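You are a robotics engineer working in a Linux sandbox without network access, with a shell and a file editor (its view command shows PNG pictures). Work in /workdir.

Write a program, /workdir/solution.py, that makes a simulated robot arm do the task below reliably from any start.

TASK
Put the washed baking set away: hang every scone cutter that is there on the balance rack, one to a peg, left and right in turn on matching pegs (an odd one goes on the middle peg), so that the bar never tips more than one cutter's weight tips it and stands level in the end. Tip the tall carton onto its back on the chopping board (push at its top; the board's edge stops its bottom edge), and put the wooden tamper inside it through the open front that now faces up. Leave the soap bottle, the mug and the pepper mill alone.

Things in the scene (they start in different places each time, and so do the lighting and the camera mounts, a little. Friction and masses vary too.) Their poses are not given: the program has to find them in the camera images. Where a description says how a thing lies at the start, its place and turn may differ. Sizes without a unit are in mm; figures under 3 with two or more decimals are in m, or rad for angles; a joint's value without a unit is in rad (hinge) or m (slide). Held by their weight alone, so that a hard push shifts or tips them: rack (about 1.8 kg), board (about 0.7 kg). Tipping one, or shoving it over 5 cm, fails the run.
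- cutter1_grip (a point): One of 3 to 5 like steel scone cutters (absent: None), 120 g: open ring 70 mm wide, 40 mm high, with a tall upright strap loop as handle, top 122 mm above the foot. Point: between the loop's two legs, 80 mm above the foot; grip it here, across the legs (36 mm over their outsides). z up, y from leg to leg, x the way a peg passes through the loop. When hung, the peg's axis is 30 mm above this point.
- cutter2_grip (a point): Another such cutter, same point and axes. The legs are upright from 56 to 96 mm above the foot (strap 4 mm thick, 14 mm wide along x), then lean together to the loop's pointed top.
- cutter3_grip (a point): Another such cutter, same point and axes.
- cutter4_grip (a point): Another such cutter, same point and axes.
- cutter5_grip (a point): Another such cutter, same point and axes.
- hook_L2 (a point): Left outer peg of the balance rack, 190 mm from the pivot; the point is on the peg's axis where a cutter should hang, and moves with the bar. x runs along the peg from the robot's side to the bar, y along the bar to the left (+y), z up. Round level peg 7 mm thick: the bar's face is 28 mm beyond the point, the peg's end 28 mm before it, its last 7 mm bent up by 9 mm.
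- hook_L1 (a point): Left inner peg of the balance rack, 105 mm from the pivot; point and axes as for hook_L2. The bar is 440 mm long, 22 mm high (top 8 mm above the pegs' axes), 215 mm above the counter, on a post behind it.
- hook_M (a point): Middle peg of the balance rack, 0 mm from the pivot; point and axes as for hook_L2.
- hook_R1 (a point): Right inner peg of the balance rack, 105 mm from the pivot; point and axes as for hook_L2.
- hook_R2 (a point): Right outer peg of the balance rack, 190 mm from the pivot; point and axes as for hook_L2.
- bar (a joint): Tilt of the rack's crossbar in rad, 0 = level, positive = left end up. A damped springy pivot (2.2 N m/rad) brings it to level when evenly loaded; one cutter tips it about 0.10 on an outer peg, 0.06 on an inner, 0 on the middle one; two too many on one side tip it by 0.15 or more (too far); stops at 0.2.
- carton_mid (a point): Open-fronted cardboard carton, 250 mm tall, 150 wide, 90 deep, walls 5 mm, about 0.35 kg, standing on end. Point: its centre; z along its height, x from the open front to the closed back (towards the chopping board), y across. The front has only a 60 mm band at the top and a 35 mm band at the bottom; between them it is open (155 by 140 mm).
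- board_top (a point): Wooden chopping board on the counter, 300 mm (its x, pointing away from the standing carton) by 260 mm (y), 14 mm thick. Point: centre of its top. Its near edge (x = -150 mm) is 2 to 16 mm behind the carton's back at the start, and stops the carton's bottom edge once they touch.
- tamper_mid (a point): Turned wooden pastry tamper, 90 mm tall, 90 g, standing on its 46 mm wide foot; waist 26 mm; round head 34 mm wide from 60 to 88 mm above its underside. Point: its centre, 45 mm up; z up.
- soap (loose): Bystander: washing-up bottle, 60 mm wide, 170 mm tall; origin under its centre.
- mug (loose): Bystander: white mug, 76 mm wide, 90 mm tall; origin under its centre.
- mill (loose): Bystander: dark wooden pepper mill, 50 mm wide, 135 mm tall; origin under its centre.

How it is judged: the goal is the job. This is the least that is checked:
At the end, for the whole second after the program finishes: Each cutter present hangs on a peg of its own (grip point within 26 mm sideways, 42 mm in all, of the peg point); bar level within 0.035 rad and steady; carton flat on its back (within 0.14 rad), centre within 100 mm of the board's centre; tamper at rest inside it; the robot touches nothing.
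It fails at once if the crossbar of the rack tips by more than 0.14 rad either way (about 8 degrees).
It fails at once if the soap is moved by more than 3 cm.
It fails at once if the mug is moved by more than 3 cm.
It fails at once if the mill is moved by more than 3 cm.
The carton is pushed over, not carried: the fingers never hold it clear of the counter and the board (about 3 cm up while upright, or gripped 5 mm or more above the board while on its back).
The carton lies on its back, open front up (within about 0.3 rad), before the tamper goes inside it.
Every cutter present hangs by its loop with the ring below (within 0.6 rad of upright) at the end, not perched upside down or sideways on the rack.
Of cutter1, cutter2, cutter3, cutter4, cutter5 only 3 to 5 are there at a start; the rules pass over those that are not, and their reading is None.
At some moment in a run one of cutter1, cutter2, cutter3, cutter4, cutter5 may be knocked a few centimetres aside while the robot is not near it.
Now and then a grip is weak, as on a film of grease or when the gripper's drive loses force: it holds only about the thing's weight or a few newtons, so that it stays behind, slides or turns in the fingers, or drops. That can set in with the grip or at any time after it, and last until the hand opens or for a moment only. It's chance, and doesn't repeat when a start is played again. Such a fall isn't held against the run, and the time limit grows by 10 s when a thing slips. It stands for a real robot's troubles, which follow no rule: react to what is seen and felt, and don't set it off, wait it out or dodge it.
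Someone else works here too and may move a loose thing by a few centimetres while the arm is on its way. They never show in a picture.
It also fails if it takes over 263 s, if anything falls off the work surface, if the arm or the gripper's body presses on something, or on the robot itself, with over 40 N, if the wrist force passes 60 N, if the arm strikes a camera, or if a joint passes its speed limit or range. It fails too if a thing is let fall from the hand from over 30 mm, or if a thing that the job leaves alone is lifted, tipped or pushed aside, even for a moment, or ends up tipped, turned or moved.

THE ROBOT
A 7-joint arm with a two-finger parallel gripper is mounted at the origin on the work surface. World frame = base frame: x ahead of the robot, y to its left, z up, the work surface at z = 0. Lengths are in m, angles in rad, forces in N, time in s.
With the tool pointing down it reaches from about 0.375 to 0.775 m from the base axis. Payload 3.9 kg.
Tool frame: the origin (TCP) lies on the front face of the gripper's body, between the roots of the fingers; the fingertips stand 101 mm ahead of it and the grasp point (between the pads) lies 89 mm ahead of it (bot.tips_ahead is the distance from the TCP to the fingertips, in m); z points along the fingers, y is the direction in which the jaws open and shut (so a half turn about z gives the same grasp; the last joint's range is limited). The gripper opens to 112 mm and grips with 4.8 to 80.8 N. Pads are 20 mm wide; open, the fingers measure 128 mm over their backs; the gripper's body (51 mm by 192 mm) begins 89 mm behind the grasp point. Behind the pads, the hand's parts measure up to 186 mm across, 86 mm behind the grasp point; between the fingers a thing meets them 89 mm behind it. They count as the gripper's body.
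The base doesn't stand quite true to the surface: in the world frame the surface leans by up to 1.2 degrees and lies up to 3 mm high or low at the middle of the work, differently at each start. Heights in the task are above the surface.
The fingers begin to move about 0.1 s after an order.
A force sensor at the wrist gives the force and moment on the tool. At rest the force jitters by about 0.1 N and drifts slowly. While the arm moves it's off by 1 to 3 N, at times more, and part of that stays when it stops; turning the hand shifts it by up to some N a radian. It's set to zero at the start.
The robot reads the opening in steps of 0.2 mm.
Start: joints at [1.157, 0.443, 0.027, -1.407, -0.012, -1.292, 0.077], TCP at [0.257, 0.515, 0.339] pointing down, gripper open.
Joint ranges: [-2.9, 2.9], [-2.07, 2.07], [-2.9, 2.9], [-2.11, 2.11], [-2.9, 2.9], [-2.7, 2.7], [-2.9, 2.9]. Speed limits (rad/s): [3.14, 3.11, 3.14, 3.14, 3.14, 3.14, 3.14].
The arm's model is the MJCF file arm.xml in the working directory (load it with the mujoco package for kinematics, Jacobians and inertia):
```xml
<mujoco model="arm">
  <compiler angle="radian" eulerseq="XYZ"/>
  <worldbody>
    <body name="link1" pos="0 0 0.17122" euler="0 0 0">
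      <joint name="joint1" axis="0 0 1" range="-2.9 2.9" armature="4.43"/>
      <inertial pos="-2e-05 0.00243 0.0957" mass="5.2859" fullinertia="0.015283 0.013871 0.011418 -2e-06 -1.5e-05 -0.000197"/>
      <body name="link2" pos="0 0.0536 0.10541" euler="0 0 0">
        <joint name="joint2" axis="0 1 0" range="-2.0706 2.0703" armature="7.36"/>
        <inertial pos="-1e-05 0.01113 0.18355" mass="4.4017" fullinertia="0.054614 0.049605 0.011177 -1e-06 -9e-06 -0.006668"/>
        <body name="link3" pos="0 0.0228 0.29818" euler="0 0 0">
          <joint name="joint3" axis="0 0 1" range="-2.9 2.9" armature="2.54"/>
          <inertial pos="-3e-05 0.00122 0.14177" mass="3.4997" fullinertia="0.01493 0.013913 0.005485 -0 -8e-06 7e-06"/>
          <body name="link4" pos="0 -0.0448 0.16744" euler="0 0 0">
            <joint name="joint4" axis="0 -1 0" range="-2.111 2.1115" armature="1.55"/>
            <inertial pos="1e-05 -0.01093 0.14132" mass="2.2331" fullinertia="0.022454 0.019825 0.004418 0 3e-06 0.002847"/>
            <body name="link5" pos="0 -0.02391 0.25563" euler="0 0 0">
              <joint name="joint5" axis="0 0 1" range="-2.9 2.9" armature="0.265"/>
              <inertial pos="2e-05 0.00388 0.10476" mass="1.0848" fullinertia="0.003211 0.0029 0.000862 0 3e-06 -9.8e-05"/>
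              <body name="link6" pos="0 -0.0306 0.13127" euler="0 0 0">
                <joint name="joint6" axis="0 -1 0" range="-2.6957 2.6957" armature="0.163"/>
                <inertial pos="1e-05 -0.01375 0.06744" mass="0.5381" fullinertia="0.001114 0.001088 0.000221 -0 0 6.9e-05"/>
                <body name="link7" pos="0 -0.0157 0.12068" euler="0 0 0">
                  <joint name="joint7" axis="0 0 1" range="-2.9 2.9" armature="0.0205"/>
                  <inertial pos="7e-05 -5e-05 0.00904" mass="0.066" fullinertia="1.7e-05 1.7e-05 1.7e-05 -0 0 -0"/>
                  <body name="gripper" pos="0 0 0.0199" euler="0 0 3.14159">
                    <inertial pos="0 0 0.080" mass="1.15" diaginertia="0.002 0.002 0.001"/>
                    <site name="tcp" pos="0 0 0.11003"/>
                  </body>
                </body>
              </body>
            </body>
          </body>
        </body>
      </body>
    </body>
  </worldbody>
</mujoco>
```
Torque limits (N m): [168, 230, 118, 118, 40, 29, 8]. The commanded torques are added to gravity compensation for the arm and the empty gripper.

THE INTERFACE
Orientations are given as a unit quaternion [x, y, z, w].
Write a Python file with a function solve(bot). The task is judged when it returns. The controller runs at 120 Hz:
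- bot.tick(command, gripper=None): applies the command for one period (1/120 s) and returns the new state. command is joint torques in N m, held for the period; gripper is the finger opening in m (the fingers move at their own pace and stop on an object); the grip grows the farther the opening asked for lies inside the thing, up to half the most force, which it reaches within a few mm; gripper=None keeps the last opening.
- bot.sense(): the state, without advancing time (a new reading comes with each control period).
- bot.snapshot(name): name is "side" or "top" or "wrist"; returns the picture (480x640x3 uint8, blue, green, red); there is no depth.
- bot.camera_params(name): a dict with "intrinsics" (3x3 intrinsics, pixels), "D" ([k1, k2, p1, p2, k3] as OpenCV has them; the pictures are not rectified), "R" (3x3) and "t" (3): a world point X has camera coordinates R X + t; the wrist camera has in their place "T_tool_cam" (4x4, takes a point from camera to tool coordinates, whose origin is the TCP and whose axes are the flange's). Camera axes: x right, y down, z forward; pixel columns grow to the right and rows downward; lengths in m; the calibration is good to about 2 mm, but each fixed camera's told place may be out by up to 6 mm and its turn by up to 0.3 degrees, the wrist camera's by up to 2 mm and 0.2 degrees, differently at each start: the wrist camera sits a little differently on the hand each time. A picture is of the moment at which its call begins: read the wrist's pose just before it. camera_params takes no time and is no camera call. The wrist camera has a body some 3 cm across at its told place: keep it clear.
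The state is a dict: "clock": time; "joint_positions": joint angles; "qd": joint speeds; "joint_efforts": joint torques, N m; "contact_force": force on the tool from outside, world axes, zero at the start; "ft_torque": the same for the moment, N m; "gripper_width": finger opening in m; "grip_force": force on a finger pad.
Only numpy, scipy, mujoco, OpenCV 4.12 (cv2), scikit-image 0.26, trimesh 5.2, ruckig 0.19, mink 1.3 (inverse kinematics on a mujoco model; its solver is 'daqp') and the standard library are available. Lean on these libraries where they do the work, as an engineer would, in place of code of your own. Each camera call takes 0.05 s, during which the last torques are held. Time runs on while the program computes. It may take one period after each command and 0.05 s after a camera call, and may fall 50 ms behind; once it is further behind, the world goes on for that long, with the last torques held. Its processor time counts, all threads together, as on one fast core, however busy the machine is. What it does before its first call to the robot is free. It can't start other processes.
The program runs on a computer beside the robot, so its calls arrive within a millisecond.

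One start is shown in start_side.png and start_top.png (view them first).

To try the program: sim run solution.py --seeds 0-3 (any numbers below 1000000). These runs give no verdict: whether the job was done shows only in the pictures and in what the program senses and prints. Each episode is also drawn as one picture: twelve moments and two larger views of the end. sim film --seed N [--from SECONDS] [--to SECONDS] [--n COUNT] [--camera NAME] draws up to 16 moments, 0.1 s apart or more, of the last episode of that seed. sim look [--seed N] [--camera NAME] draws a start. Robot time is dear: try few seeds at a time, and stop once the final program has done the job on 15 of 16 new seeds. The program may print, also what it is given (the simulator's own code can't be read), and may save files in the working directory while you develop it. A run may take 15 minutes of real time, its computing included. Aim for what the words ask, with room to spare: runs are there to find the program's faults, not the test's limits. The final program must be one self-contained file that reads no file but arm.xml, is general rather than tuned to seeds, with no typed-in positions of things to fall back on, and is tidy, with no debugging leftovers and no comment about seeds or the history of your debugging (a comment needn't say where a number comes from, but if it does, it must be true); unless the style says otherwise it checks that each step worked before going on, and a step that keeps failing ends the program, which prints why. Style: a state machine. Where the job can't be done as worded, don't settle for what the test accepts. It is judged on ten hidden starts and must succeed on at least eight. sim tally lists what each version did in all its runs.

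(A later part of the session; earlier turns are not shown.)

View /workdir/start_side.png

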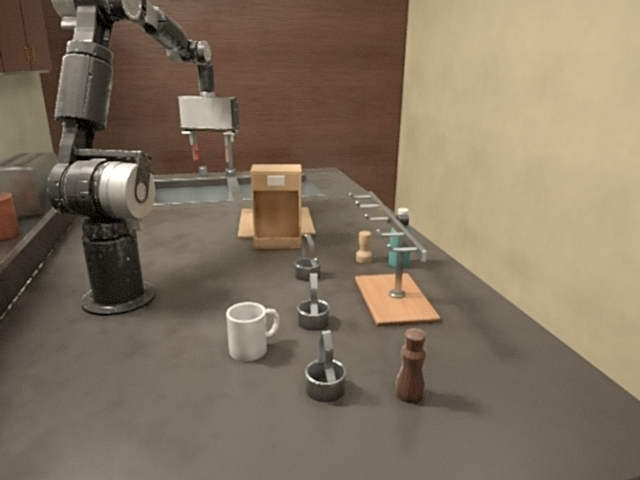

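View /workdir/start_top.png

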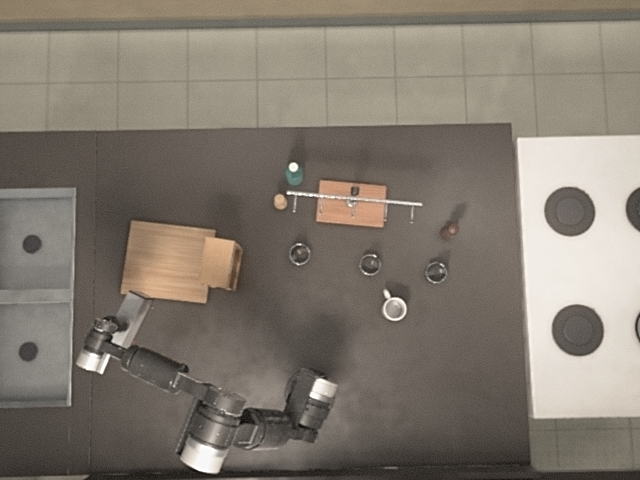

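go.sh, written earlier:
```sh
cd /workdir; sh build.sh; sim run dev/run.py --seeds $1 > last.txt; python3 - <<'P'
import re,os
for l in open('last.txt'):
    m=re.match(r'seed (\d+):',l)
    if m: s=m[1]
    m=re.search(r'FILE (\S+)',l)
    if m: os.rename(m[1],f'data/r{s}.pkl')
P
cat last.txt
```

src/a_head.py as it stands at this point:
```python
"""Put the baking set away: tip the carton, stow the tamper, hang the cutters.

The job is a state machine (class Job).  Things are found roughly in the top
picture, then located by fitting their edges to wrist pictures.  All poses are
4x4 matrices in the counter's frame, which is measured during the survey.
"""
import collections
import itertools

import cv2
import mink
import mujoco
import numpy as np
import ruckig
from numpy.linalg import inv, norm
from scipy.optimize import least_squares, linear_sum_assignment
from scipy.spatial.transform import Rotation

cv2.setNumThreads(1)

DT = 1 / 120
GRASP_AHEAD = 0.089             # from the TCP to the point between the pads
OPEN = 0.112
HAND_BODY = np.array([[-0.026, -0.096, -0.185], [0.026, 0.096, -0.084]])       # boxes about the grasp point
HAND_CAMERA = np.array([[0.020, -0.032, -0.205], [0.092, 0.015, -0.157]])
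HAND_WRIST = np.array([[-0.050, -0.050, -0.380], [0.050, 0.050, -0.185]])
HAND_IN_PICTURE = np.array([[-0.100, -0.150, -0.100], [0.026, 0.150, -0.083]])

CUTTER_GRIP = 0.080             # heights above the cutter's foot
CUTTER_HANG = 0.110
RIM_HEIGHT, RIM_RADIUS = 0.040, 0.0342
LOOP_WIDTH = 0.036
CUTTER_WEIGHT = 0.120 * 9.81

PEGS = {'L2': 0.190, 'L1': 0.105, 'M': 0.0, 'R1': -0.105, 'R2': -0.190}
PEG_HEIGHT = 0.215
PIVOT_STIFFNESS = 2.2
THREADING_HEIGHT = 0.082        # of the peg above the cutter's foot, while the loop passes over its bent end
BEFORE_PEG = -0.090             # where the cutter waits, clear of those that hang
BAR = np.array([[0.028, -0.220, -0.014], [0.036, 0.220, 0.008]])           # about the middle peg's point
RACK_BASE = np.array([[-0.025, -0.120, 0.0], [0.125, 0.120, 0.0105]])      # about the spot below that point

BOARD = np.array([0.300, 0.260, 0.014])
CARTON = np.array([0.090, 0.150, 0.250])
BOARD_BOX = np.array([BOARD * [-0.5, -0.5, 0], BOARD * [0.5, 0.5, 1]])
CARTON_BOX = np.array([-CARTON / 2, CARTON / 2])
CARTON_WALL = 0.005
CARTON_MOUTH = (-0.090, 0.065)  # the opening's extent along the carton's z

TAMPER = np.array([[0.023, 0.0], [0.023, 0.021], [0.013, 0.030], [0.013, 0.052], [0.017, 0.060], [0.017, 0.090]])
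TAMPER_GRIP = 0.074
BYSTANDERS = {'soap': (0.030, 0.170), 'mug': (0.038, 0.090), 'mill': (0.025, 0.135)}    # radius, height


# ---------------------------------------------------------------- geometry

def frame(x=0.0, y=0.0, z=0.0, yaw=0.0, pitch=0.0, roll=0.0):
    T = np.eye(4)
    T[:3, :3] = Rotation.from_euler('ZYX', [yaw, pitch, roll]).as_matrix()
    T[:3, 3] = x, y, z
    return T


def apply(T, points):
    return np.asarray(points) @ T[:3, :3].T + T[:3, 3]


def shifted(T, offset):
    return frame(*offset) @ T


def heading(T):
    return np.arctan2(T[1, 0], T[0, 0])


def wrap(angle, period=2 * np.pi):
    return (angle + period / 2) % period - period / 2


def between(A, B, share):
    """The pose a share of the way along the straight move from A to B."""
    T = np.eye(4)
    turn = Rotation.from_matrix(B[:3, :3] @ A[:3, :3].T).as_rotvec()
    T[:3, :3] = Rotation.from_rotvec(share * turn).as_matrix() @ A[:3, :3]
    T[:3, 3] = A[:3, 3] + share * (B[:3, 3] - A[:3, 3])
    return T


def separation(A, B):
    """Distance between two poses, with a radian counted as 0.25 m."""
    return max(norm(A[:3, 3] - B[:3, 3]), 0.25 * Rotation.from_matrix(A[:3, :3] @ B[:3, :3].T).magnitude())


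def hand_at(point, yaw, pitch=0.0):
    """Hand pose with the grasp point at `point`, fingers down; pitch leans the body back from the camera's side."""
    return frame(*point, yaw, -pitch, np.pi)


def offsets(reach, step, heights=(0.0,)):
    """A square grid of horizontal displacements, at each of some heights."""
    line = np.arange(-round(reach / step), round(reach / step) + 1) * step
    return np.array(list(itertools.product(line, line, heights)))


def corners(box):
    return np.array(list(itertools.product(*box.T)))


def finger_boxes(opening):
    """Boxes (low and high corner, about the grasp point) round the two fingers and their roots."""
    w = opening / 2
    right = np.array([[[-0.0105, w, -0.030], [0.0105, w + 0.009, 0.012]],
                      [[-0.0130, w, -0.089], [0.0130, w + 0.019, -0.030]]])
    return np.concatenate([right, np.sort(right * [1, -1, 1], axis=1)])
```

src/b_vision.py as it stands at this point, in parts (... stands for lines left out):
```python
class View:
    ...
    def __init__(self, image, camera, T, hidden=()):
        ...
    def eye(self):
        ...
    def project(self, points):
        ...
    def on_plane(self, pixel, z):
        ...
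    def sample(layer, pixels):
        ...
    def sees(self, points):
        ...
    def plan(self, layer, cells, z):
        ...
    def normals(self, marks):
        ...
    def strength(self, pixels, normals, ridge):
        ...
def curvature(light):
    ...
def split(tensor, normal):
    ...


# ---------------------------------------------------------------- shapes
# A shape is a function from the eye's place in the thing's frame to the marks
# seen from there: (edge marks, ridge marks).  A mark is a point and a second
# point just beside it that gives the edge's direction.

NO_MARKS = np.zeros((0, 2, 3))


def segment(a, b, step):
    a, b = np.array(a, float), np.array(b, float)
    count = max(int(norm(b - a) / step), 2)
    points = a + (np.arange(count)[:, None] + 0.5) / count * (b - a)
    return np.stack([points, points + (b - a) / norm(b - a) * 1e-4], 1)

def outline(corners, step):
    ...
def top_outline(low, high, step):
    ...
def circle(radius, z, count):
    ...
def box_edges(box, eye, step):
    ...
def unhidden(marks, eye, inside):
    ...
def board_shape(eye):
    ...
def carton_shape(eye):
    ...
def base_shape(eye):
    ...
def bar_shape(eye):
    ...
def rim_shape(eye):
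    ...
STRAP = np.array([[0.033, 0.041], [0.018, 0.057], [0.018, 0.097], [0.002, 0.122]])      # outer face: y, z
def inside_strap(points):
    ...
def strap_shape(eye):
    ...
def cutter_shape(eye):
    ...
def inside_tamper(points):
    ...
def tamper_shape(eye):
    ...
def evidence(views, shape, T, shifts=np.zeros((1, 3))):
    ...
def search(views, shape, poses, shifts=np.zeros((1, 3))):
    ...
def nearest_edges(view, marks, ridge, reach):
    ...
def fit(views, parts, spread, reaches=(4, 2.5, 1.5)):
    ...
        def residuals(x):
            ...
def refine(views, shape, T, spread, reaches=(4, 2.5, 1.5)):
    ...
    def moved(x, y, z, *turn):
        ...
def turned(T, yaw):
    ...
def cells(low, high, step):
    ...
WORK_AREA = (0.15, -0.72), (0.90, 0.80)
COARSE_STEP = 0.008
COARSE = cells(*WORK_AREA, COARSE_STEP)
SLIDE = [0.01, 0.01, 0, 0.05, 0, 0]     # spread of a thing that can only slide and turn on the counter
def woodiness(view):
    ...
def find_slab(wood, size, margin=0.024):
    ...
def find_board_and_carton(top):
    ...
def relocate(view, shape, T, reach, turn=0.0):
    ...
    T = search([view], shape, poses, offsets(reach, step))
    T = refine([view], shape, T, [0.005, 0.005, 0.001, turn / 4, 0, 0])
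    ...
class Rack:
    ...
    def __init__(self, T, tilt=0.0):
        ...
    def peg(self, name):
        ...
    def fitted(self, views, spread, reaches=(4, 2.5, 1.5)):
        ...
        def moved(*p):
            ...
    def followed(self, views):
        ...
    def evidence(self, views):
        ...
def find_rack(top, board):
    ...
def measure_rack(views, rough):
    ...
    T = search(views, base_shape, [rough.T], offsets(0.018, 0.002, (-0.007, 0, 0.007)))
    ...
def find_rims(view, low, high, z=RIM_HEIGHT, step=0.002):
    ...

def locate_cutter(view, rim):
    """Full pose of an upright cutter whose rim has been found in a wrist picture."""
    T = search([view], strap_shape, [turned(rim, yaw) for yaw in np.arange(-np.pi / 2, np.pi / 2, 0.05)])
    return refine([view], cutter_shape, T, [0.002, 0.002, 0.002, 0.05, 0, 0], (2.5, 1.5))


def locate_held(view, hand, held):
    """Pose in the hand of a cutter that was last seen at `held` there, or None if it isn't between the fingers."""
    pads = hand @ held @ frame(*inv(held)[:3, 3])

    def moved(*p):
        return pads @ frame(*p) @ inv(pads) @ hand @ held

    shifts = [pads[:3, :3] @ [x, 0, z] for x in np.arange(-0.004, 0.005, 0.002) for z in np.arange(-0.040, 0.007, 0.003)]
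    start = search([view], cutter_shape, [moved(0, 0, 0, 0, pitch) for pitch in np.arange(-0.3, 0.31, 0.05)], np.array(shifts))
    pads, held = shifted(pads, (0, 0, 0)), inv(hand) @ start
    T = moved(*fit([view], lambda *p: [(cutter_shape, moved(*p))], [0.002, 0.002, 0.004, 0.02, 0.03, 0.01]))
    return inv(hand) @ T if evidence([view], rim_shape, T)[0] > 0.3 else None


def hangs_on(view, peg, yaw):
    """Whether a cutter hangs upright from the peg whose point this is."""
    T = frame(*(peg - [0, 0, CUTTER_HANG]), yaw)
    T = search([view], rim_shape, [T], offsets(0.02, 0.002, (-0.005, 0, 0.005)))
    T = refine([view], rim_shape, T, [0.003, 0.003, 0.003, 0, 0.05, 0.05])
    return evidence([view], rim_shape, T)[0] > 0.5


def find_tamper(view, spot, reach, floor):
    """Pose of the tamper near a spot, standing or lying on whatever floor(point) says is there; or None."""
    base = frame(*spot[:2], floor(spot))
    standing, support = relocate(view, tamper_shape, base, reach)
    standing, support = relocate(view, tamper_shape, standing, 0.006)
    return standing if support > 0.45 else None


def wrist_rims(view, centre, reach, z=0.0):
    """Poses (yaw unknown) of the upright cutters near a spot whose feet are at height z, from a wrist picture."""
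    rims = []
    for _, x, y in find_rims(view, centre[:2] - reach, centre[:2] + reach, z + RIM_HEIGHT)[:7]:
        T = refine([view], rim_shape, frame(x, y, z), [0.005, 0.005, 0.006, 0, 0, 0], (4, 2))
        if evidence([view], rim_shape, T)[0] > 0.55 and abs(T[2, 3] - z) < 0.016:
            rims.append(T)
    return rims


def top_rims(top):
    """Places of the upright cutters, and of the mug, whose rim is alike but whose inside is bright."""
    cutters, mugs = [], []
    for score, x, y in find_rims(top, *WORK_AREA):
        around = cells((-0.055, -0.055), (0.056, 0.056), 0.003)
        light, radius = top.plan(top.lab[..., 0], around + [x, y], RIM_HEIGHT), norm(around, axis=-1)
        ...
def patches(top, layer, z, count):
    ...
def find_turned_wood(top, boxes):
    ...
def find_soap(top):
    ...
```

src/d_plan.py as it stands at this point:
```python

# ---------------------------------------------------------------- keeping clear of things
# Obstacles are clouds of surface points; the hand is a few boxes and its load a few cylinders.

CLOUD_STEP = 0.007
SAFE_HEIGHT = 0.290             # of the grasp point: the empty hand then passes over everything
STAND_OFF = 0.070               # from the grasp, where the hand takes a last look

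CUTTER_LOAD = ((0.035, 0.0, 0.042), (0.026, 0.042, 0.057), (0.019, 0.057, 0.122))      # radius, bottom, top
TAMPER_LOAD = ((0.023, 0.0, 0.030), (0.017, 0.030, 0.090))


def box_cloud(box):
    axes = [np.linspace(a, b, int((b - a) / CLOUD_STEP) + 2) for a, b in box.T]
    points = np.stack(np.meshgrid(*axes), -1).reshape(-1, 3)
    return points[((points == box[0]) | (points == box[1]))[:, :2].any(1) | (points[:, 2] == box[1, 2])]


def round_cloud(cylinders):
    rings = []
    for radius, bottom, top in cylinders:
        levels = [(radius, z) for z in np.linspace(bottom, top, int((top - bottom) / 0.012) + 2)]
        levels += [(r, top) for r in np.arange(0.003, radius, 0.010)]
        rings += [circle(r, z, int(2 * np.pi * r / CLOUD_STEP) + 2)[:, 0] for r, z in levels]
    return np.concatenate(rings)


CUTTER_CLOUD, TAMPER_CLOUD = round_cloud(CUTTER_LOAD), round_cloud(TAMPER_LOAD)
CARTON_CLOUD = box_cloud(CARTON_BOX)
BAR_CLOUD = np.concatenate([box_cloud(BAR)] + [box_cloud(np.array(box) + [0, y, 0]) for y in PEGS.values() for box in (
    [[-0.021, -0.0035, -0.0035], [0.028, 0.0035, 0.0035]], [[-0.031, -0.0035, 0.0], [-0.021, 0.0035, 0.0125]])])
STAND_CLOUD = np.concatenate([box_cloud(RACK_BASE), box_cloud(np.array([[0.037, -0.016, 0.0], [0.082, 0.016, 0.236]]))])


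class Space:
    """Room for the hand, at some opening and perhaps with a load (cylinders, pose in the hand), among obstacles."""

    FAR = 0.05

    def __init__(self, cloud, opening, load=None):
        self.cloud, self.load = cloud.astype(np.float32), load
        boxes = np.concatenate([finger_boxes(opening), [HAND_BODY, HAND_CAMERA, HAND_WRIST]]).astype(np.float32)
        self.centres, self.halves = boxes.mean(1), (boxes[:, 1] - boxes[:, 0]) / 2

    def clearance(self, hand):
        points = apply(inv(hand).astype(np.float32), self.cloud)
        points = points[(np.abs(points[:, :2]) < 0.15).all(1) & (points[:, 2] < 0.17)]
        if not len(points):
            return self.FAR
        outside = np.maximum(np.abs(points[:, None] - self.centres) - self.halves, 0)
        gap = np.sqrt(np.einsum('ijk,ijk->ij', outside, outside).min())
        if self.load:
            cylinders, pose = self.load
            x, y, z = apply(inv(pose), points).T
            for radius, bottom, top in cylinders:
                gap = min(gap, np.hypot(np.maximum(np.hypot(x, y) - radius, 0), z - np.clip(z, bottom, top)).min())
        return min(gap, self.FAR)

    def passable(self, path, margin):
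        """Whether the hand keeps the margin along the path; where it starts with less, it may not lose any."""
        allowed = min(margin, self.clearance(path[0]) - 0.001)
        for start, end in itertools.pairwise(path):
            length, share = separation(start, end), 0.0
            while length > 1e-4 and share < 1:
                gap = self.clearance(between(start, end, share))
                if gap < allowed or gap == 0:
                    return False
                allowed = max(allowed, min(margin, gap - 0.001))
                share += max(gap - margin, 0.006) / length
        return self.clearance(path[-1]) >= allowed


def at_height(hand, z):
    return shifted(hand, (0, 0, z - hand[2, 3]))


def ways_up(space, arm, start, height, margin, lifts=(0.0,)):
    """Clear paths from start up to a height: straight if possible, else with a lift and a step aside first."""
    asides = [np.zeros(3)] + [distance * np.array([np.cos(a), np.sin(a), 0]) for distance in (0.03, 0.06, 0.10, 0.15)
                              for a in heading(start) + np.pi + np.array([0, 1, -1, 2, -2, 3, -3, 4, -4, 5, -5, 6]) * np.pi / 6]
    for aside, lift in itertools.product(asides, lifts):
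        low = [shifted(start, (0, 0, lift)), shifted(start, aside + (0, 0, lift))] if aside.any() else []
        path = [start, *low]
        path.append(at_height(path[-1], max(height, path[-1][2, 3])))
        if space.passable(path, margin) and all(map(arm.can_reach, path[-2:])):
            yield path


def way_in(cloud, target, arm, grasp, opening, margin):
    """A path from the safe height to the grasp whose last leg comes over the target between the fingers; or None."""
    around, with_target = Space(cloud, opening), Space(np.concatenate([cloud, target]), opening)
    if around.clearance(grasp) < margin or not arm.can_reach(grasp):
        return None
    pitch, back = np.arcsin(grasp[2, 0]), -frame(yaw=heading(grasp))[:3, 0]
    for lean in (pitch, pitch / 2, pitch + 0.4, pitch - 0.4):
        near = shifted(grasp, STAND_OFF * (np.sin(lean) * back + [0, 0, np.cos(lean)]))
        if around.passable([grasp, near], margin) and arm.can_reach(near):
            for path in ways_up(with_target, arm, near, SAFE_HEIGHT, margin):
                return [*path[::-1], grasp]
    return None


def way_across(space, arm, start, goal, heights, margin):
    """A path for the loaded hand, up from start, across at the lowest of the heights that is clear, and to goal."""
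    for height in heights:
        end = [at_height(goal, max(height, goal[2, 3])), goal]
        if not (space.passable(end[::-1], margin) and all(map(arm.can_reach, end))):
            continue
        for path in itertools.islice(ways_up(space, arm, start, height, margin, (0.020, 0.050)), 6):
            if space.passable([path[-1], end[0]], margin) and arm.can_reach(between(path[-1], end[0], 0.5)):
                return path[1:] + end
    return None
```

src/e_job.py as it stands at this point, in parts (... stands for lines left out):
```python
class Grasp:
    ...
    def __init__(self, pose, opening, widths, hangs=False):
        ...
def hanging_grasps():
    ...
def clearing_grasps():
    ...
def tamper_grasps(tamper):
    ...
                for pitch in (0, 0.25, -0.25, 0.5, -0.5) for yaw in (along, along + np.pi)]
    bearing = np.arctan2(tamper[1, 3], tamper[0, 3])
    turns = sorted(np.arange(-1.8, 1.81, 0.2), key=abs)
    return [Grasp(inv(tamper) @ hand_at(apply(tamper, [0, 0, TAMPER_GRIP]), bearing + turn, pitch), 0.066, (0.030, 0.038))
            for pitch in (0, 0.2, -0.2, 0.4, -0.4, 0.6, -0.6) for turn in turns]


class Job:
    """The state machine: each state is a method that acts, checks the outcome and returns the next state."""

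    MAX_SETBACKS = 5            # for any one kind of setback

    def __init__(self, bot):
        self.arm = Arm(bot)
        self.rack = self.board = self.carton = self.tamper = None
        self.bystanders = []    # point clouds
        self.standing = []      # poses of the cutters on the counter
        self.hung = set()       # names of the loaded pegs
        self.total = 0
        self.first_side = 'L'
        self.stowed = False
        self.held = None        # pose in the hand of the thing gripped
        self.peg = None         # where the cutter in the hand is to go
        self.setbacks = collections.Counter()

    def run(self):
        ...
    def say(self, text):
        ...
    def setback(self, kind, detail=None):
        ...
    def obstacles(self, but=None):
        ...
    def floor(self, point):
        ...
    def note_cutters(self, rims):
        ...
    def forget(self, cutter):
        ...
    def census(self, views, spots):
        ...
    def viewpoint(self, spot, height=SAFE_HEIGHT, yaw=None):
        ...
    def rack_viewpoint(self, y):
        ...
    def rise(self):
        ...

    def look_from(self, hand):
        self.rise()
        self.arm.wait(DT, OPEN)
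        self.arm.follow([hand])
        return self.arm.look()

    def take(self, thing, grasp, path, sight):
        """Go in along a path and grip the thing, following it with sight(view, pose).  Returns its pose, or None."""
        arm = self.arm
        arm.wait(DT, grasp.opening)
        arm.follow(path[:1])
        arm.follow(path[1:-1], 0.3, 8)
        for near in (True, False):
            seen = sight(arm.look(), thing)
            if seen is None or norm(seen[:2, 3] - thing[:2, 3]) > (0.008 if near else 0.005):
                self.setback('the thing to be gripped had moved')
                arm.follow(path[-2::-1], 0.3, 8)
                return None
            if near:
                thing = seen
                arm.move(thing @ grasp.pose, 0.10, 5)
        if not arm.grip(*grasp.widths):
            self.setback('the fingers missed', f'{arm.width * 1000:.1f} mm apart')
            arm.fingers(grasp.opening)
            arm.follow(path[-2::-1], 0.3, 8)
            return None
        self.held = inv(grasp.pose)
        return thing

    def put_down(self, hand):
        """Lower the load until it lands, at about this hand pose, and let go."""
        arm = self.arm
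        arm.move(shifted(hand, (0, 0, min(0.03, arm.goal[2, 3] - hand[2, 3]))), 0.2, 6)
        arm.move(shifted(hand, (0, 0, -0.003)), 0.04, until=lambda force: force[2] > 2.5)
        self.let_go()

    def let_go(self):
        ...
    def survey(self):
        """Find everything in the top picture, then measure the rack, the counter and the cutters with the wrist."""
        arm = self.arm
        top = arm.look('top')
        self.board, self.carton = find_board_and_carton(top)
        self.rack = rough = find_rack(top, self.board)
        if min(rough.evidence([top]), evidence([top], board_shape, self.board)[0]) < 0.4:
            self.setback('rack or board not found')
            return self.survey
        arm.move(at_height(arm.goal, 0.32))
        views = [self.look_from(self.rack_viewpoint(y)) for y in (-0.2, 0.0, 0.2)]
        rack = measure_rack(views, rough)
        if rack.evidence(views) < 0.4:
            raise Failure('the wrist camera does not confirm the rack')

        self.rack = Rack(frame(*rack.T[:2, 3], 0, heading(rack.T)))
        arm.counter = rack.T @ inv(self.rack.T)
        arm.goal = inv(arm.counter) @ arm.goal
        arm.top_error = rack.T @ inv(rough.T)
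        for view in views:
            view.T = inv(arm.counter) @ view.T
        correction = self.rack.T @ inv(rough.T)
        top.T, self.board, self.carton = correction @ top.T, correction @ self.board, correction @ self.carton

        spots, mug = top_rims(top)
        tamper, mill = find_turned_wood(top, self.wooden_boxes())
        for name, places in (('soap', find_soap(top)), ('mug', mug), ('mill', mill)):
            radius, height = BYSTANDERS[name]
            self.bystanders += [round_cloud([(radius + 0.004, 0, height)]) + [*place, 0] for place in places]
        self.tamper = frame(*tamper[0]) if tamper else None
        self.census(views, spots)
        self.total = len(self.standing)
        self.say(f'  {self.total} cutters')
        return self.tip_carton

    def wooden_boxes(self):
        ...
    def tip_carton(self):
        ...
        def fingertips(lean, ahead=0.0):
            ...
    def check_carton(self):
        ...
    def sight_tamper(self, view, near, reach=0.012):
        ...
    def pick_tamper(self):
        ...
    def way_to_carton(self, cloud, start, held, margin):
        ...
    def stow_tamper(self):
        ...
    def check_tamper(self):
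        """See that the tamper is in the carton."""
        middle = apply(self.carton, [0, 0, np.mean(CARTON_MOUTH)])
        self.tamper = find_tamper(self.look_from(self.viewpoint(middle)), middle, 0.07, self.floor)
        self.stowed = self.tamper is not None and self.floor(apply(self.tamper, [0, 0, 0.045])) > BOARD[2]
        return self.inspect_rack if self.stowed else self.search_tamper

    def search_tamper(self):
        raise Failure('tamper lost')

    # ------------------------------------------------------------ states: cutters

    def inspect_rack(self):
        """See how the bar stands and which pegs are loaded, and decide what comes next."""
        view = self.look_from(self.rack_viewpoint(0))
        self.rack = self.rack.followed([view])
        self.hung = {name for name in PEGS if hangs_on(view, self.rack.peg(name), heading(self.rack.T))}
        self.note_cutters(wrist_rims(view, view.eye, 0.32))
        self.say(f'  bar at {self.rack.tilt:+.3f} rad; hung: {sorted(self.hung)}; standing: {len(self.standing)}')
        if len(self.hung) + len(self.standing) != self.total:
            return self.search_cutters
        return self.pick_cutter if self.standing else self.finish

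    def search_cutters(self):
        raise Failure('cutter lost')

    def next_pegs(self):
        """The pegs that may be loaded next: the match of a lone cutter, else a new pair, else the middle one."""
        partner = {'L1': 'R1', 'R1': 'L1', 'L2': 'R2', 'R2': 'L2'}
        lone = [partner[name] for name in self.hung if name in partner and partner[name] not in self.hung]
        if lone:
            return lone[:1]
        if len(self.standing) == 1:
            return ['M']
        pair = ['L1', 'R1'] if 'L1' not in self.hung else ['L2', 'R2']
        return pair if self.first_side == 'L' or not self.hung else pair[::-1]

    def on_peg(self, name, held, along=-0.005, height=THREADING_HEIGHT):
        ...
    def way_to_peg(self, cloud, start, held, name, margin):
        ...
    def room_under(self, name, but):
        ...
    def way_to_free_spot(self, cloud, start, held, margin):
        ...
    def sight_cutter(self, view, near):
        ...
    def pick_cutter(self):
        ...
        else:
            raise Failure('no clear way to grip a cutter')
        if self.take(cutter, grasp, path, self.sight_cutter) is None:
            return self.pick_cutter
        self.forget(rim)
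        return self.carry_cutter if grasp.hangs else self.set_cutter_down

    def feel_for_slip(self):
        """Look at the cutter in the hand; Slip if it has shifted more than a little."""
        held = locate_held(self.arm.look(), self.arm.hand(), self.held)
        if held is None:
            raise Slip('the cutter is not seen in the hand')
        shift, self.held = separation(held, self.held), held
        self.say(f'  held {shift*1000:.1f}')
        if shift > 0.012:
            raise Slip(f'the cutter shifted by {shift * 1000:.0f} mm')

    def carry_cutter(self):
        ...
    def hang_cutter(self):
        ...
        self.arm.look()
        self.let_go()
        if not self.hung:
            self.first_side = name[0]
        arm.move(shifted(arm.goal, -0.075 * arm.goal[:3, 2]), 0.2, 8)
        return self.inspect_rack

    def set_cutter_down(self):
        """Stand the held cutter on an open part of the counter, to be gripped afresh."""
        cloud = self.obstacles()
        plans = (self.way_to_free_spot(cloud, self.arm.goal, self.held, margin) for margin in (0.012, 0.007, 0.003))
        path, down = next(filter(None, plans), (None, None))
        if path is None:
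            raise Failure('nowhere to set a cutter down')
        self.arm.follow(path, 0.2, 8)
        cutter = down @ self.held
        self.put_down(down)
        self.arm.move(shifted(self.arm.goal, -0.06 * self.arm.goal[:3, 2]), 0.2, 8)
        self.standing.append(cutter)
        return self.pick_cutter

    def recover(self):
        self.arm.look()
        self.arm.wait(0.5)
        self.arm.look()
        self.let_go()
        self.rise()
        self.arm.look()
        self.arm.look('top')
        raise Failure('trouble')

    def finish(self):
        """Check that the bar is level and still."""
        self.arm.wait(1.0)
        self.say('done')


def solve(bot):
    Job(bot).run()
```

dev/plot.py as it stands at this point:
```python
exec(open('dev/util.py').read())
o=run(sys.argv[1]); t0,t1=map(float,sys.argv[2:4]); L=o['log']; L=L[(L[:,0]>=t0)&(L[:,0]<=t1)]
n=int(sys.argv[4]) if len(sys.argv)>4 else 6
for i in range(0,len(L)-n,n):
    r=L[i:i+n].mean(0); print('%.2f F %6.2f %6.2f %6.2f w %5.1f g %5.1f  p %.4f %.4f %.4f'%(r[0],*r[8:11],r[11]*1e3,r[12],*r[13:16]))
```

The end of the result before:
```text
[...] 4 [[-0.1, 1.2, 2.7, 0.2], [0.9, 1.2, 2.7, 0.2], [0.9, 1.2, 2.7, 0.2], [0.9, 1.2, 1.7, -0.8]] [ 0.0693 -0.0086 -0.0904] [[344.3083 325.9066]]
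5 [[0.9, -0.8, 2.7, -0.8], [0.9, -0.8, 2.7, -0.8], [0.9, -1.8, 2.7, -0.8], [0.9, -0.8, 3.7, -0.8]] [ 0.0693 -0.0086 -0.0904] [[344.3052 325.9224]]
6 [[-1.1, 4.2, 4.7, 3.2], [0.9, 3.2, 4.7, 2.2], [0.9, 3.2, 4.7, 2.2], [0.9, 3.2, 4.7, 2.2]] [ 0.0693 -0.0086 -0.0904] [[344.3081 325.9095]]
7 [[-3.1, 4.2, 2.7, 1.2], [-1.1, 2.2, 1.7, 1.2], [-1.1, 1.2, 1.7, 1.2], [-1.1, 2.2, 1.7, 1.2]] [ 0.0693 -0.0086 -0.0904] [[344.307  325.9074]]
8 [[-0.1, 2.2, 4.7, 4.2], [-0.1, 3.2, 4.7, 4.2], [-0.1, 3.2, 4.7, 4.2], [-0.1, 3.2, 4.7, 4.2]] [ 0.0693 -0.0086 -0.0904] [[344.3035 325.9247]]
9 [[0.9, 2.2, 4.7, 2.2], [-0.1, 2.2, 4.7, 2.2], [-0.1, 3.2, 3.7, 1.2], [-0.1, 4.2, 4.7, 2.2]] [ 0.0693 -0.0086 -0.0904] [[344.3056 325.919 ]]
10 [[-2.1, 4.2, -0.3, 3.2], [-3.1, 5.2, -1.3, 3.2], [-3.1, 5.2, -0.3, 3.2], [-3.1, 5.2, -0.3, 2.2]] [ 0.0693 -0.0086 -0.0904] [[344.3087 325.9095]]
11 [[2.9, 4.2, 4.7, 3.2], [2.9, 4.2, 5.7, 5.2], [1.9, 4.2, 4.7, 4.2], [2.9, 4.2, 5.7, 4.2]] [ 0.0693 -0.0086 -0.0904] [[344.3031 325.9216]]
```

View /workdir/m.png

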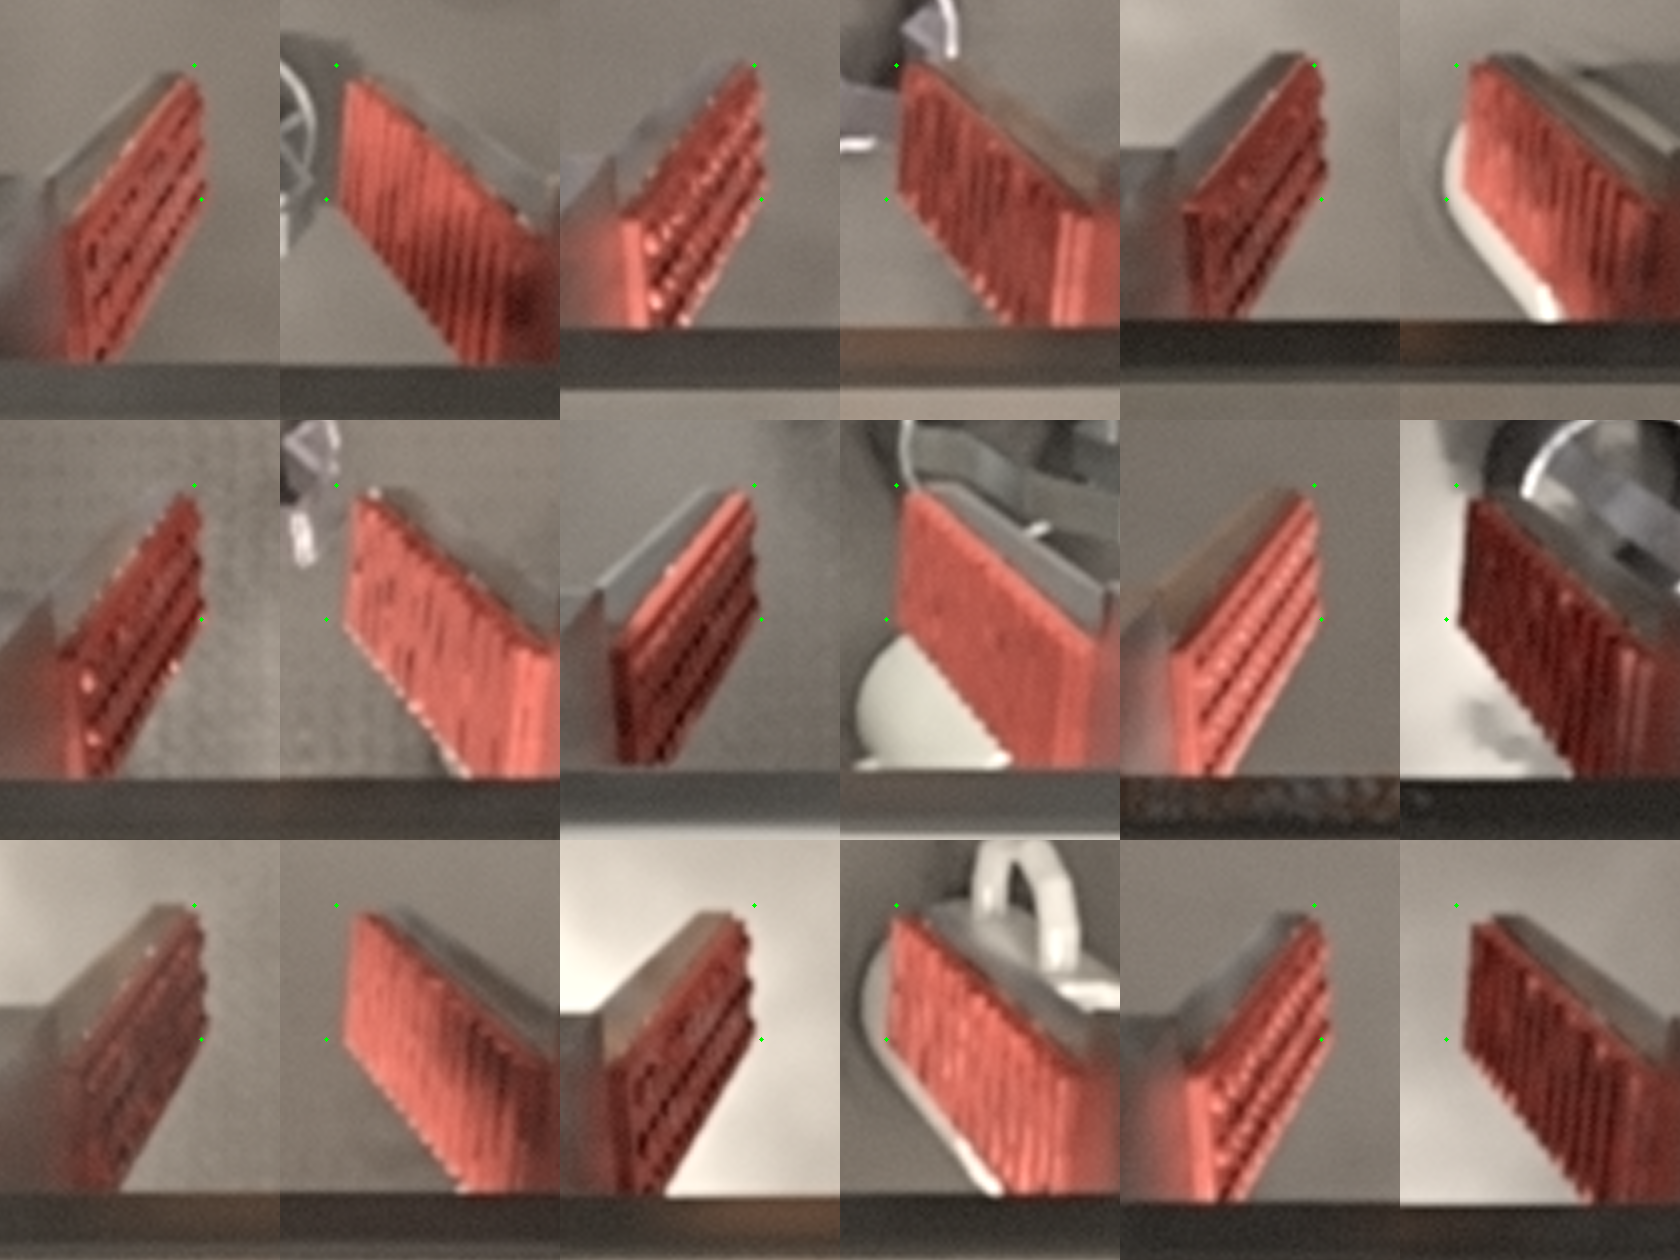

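```bash
cd /workdir; python3 - <<'E'
s=open('src/a_head.py').read()
s=s.replace("[[-0.100, -0.150, -0.100], [0.026, 0.150, -0.083]]","[[-0.100, -0.150, -0.100], [0.024, 0.150, -0.089]]")
s=s.replace("[[-0.0130, w, -0.089], [0.0130, w + 0.019, -0.030]]","[[-0.0115, w, -0.089], [0.0115, w + 0.020, -0.030]]")
open('src/a_head.py','w').write(s)
s=open('src/b_vision.py').read()
a=s.index("def locate_held"); b=s.index("def hangs_on")
s=s[:a]+'''def locate_held(view, hand, held):
    """Pose in the hand of a cutter gripped at `held`, which may since have slid or swung between the pads; or None."""
    pads = hand @ held @ frame(*inv(held)[:3, 3])

    def moved(y, z, pitch):
        return pads @ frame(pitch=pitch) @ frame(0, y, z) @ inv(pads) @ hand @ held

    def best(pitch):
        shifts = np.array([[0, y, z] for y in np.arange(-0.003, 0.0031, 0.001) for z in np.arange(-0.036, 0.005, 0.002)])
        T = moved(0, 0, pitch)
        scores = evidence([view], rim_shape, T, shifts @ T[:3, :3].T)
        return scores.max() - 0.1 * abs(pitch), *shifts[scores.argmax(), 1:], pitch

    start = np.array(max(map(best, np.arange(-0.4, 0.41, 0.025)))[1:])
    T = moved(*start + fit([view], lambda *p: [(rim_shape, moved(*start + p))], [0.002, 0.004, 0.03], (3, 2)))
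    return inv(hand) @ T if evidence([view], rim_shape, T)[0] > 0.5 else None


'''+s[b:]
a=s.index("def find_tamper"); b=s.index("def wrist_rims")
s=s[:a]+'''def find_tamper(view, spot, reach, floor):
    """Pose of the tamper near a spot, standing or lying on whatever floor(point) says is there; or None."""
    wood = woodiness(view)

    def settled(T, pose_at, turn):
        T, support = relocate(view, tamper_shape, at_height(T, pose_at[2, 3] + floor(apply(T, [0, 0, 0.045]))), 0.008, turn)
        axis = apply(T, np.linspace([0, 0, 0.01], [0, 0, 0.085], 12))
        return support * np.sqrt(view.sample(wood, view.project(axis)[None]).mean()), T

    place = frame(*spot[:2], floor(spot))
    support, T = settled(relocate(view, tamper_shape, place, reach)[0], np.eye(4), 0)
    if support < 0.55:
        poses = [turned(place, yaw) @ TAMPER_LYING for yaw in np.arange(0, 2 * np.pi, 0.13)]
        lying = settled(search([view], tamper_shape, poses, offsets(reach, 0.0035)), TAMPER_LYING, 0.1)
        support, T = max((support, T), lying, key=lambda found: found[0])
    return T if support > 0.42 else None


'''+s[b:]
s=s.replace("NO_MARKS = np.zeros((0, 2, 3))\n","NO_MARKS = np.zeros((0, 2, 3))\nTAMPER_LYING = frame(z=0.0214, pitch=np.pi / 2 + 0.087) @ frame(z=-0.040)      # on its foot's and its head's rims\n")
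open('src/b_vision.py','w').write(s)
s=open('src/d_plan.py').read()
t='''def at_height(hand, z):
    return shifted(hand, (0, 0, z - hand[2, 3]))


'''
s=s.replace(t,'');open('src/d_plan.py','w').write(s)
s=open('src/a_head.py').read()
s=s.replace("def heading",t.replace('hand','T')+"def heading");open('src/a_head.py','w').write(s)

s=open('src/e_job.py').read()
s=s.replace('''        arm.move(shifted(hand, (0, 0, min(0.03, arm.goal[2, 3] - hand[2, 3]))), 0.2, 6)
        arm.move(shifted(hand, (0, 0, -0.003)), 0.04, until=lambda force: force[2] > 2.5)
        self.let_go()
''','''        for above, speed in ((0.030, 0.15), (0.005, 0.04), (-0.004, 0.012)):
            if arm.goal[2, 3] > hand[2, 3] + above and arm.move(shifted(hand, (0, 0, above)), speed, 30, pressed):
                break
        self.let_go()
''')
s=s.replace("class Job:",'''def pressed(force):
    return force[2] > 3.0


class Job:''')
a=s.index("    def feel_for_slip"); b=s.index("    def set_cutter_down")
s=s[:a]+'''    def watch_cutter(self):
        """Look at the cutter in the hand.  Returns how far it has slid and swung since the last look."""
        held = locate_held(self.arm.look(), self.arm.hand(), self.held)
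        if held is None:
            self.arm.gripped = None
            raise Slip('the cutter is not seen in the hand')
        change, self.held = inv(self.held) @ held, held
        slid = abs(apply(change, [0, 0, CUTTER_GRIP])[2] - CUTTER_GRIP)
        self.say(f'  held {slid*1000:.1f} {change[0,2]:.3f} y {change[1,3]*1000:.1f}')
        return slid, abs(change[0, 2])

    def carry_cutter(self):
        """Try the grip with a small lift, then bring the cutter in front of its peg."""
        arm, picked = self.arm, self.arm.goal
        arm.move(shifted(picked, (0, 0, 0.018)), 0.1, 8)
        cutter = picked @ self.held
        slid, swung = self.watch_cutter()
        if slid > 0.007 or swung > 0.2:
            self.setback('the cutter slid in the fingers', f'{slid * 1000:.0f} mm')
            self.put_down(at_height(picked, arm.goal[2, 3] - (arm.goal @ self.held)[2, 3] + cutter[2, 3]))
            self.standing.append(cutter)
            return self.pick_cutter
        cloud = self.obstacles()
        paths = (self.way_to_peg(cloud, arm.goal, self.held, self.peg, margin) for margin in (0.012, 0.007, 0.003))
        path = next(filter(None, paths), None)
        if path is None:
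            self.setback('no clear way to the peg')
            return self.set_cutter_down
        arm.follow(path, 0.25, 8)
        slid, swung = self.watch_cutter()
        if slid > 0.018 or swung > 0.3:
            self.setback('the cutter slid in the fingers', f'{slid * 1000:.0f} mm')
            return self.set_cutter_down
        return self.hang_cutter

    def hang_cutter(self):
        """Thread the loop over the peg, and lower it with the bar until the peg has nearly all its weight."""
        arm, name = self.arm, self.peg
        before = self.on_peg(name, self.held, BEFORE_PEG)
        arm.move(before, 0.1, 5)
        try:
            arm.move(self.on_peg(name, self.held), 0.10, 4)
        except Bump:
            arm.move(before, 0.10)
            raise
        sag = 0.85 * CUTTER_WEIGHT * PEGS[name] ** 2 / PIVOT_STIFFNESS
        for below in np.linspace(sag, 0, 1 + int(sag / 0.006), endpoint=True)[::-1]:
            self.watch_cutter()
            goal = shifted(self.on_peg(name, self.held, height=CUTTER_HANG), (0, 0, 0.001 - below))
            if arm.move(goal, 0.035, 30, pressed):
                break
        self.arm.look()
        self.let_go()
        self.arm.look()
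        arm.move(shifted(arm.goal, -0.075 * arm.goal[:3, 2]), 0.2, 8)
        return self.inspect_rack

'''+s[b:]
s=s.replace("""        return pair if self.first_side == 'L' or not self.hung else pair[::-1]""","""        return [name for name in pair if name[0] != self.last_side]""")
s=s.replace("        self.first_side = 'L'\n","        self.last_side = None   # 'L' or 'R': where the latest cutter went\n")
s=s.replace("""        self.hung = {name for name in PEGS if hangs_on(view, self.rack.peg(name), heading(self.rack.T))}
""","""        hung = {name for name in PEGS if hangs_on(view, self.rack.peg(name), heading(self.rack.T))}
        for name in hung - self.hung - {'M'}:
            self.last_side = name[0]
        self.hung = hung
""")
a=s.index("    def recover"); b=s.index("    def finish")
s=s[:a]+'''    def recover(self):
        """After a bump or a slip: carry on with a thing that is still held, else open the hand and take stock."""
        arm = self.arm
        arm.wait(0.4)
        arm.look()
        if arm.gripped and not arm.slipping():
            arm.move(shifted(arm.goal, (0, 0, 0.008)), 0.05, 30)
            return self.set_cutter_down if self.stowed else self.stow_tamper
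        arm.fingers(0.060)
        self.held = None
        self.rise()
        arm.look()
        if self.carton[2, 2] > 0.5:
            return self.tip_carton
        return self.inspect_rack if self.stowed else self.search_tamper

'''+s[b:]
s=s.replace('''    def search_tamper(self):
        raise Failure('tamper lost')
''','''    def search_tamper(self):
        """Look for a tamper that isn't where it was: under the hand, where the top picture shows wood, in the carton."""
        self.setback('searching for the tamper')
        spots = [self.arm.goal[:2, 3]]
        self.tamper = find_tamper(self.look_from(self.viewpoint(spots[0])), np.r_[spots[0], 0], 0.07, self.floor)
        if self.tamper is None:
            spots = find_turned_wood(self.look_from_above(), self.wooden_boxes())[0] + [self.carton[:2, 3]]
            spots += [apply(self.board, [x, y, 0])[:2] for x in (-0.08, 0.08) for y in (-0.11, 0.11)]
            for spot in spots:
                if self.tamper is None and self.arm.can_reach(self.viewpoint(spot)):
                    self.tamper = find_tamper(self.look_from(self.viewpoint(spot)), np.r_[spot, 0], 0.08, self.floor)
        return self.search_tamper if self.tamper is None else self.pick_tamper
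''')
s=s.replace('''    def search_cutters(self):
        raise Failure('cutter lost')
''','''    def search_cutters(self):
        """Count the cutters on the counter anew."""
        self.setback('searching for cutters')
        spots, _ = top_rims(self.look_from_above())
        spots = [p for p in spots if all(norm(p - self.rack.peg(name)[:2]) > 0.05 for name in self.hung)]
        self.census([self.look_from(self.rack_viewpoint(y)) for y in (0.2, 0.0, -0.2)], spots)
        self.total = max(self.total, len(self.hung) + len(self.standing))
        return self.inspect_rack
''')
s=s.replace("    def take(self",'''    def look_from_above(self):
        """The top picture, with the arm swung back to where it started."""
        self.rise()
        self.arm.follow([self.parked])
        return self.arm.look('top')

    def take(self''')
s=s.replace("        self.rack = self.board = self.carton = self.tamper = None\n","        self.parked = at_height(self.arm.goal, 0.32)\n        self.rack = self.board = self.carton = self.tamper = None\n")
s=s.replace("arm.move(at_height(arm.goal, 0.32))\n        views","arm.move(self.parked)\n        views")
open('src/e_job.py','w').write(s)
E
cat > dev/t7.py <<'E'
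exec(open('dev/util.py').read())
o=run(5)
for k in (15,16,17):
    S=o['shots'][k]; v=rview(o,k); h0=o['shots'][15]['held']
    h=locate_held(v,S['hand'],h0); print(pr(inv(h0)@h), apply(inv(h0)@h,[0,0,.08]),evidence([v],rim_shape,S['hand']@h))
E
python3 dev/t7.py; time sh go.sh 5
```

```text
[-0.0002 -0.0014 -0.0006  0.      0.0022  0.    ] [-0.     -0.0014  0.0794] [0.5533]
[-0.0002 -0.0014 -0.0007 -0.      0.0028  0.    ] [-0.     -0.0014  0.0793] [0.5531]
[-0.0002 -0.0014 -0.0007 -0.      0.0029  0.    ] [-0.     -0.0014  0.0793] [0.5528]
seed 5: ran (76.44 s, 5.54 s of it while the program computed)
  peaks (forces smoothed over 0.04 s; joint_speed as a share of its limit): {'wrist_N': 9.87, 'joint_speed': 0.57}; upsets: ['cutter5 knocked at 54.2 s']
  printed:
       0.0 s  survey
       6.5 s    3 cutters
       6.5 s  tip_carton
      13.3 s  check_carton
      14.7 s  pick_tamper
      20.7 s  stow_tamper
      27.3 s  check_tamper
      29.8 s  inspect_rack
      32.5 s    bar at -0.000 rad; hung: []; standing: 3
      32.5 s  pick_cutter
      37.2 s  carry_cutter
      37.8 s    held 0.6 0.004 y -1.4
      39.8 s    slip in carry_cutter (the cutter is not seen in the hand)
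      39.8 s  recover
      41.7 s  inspect_rack
      42.7 s    bar at +0.001 rad; hung: []; standing: 2
      42.7 s  search_cutters
      42.7 s    searching for cutters
      49.4 s  inspect_rack
      50.7 s    bar at +0.000 rad; hung: []; standing: 2
      50.7 s  search_cutters
      50.7 s    searching for cutters
      57.5 s  inspect_rack
      58.8 s    bar at +0.000 rad; hung: []; standing: 2
      58.8 s  search_cutters
      58.8 s    searching for cutters
      65.8 s  inspect_rack
      67.0 s    bar at +0.000 rad; hung: []; standing: 2
      67.0 s  search_cutters
      67.0 s    searching for cutters
      73.6 s  inspect_rack
      74.8 s    bar at -0.000 rad; hung: []; standing: 2
      74.8 s  search_cutters
      74.8 s    searching for cutters
      74.8 s  giving up: searching for cutters, 5 times
    FILE data/r_34807.pkl
seed 5 drawn, picture: /workdir/pics/film_12_5.png
1 run

real	1m48.782s
user	0m0.074s
sys	0m0.020s
```

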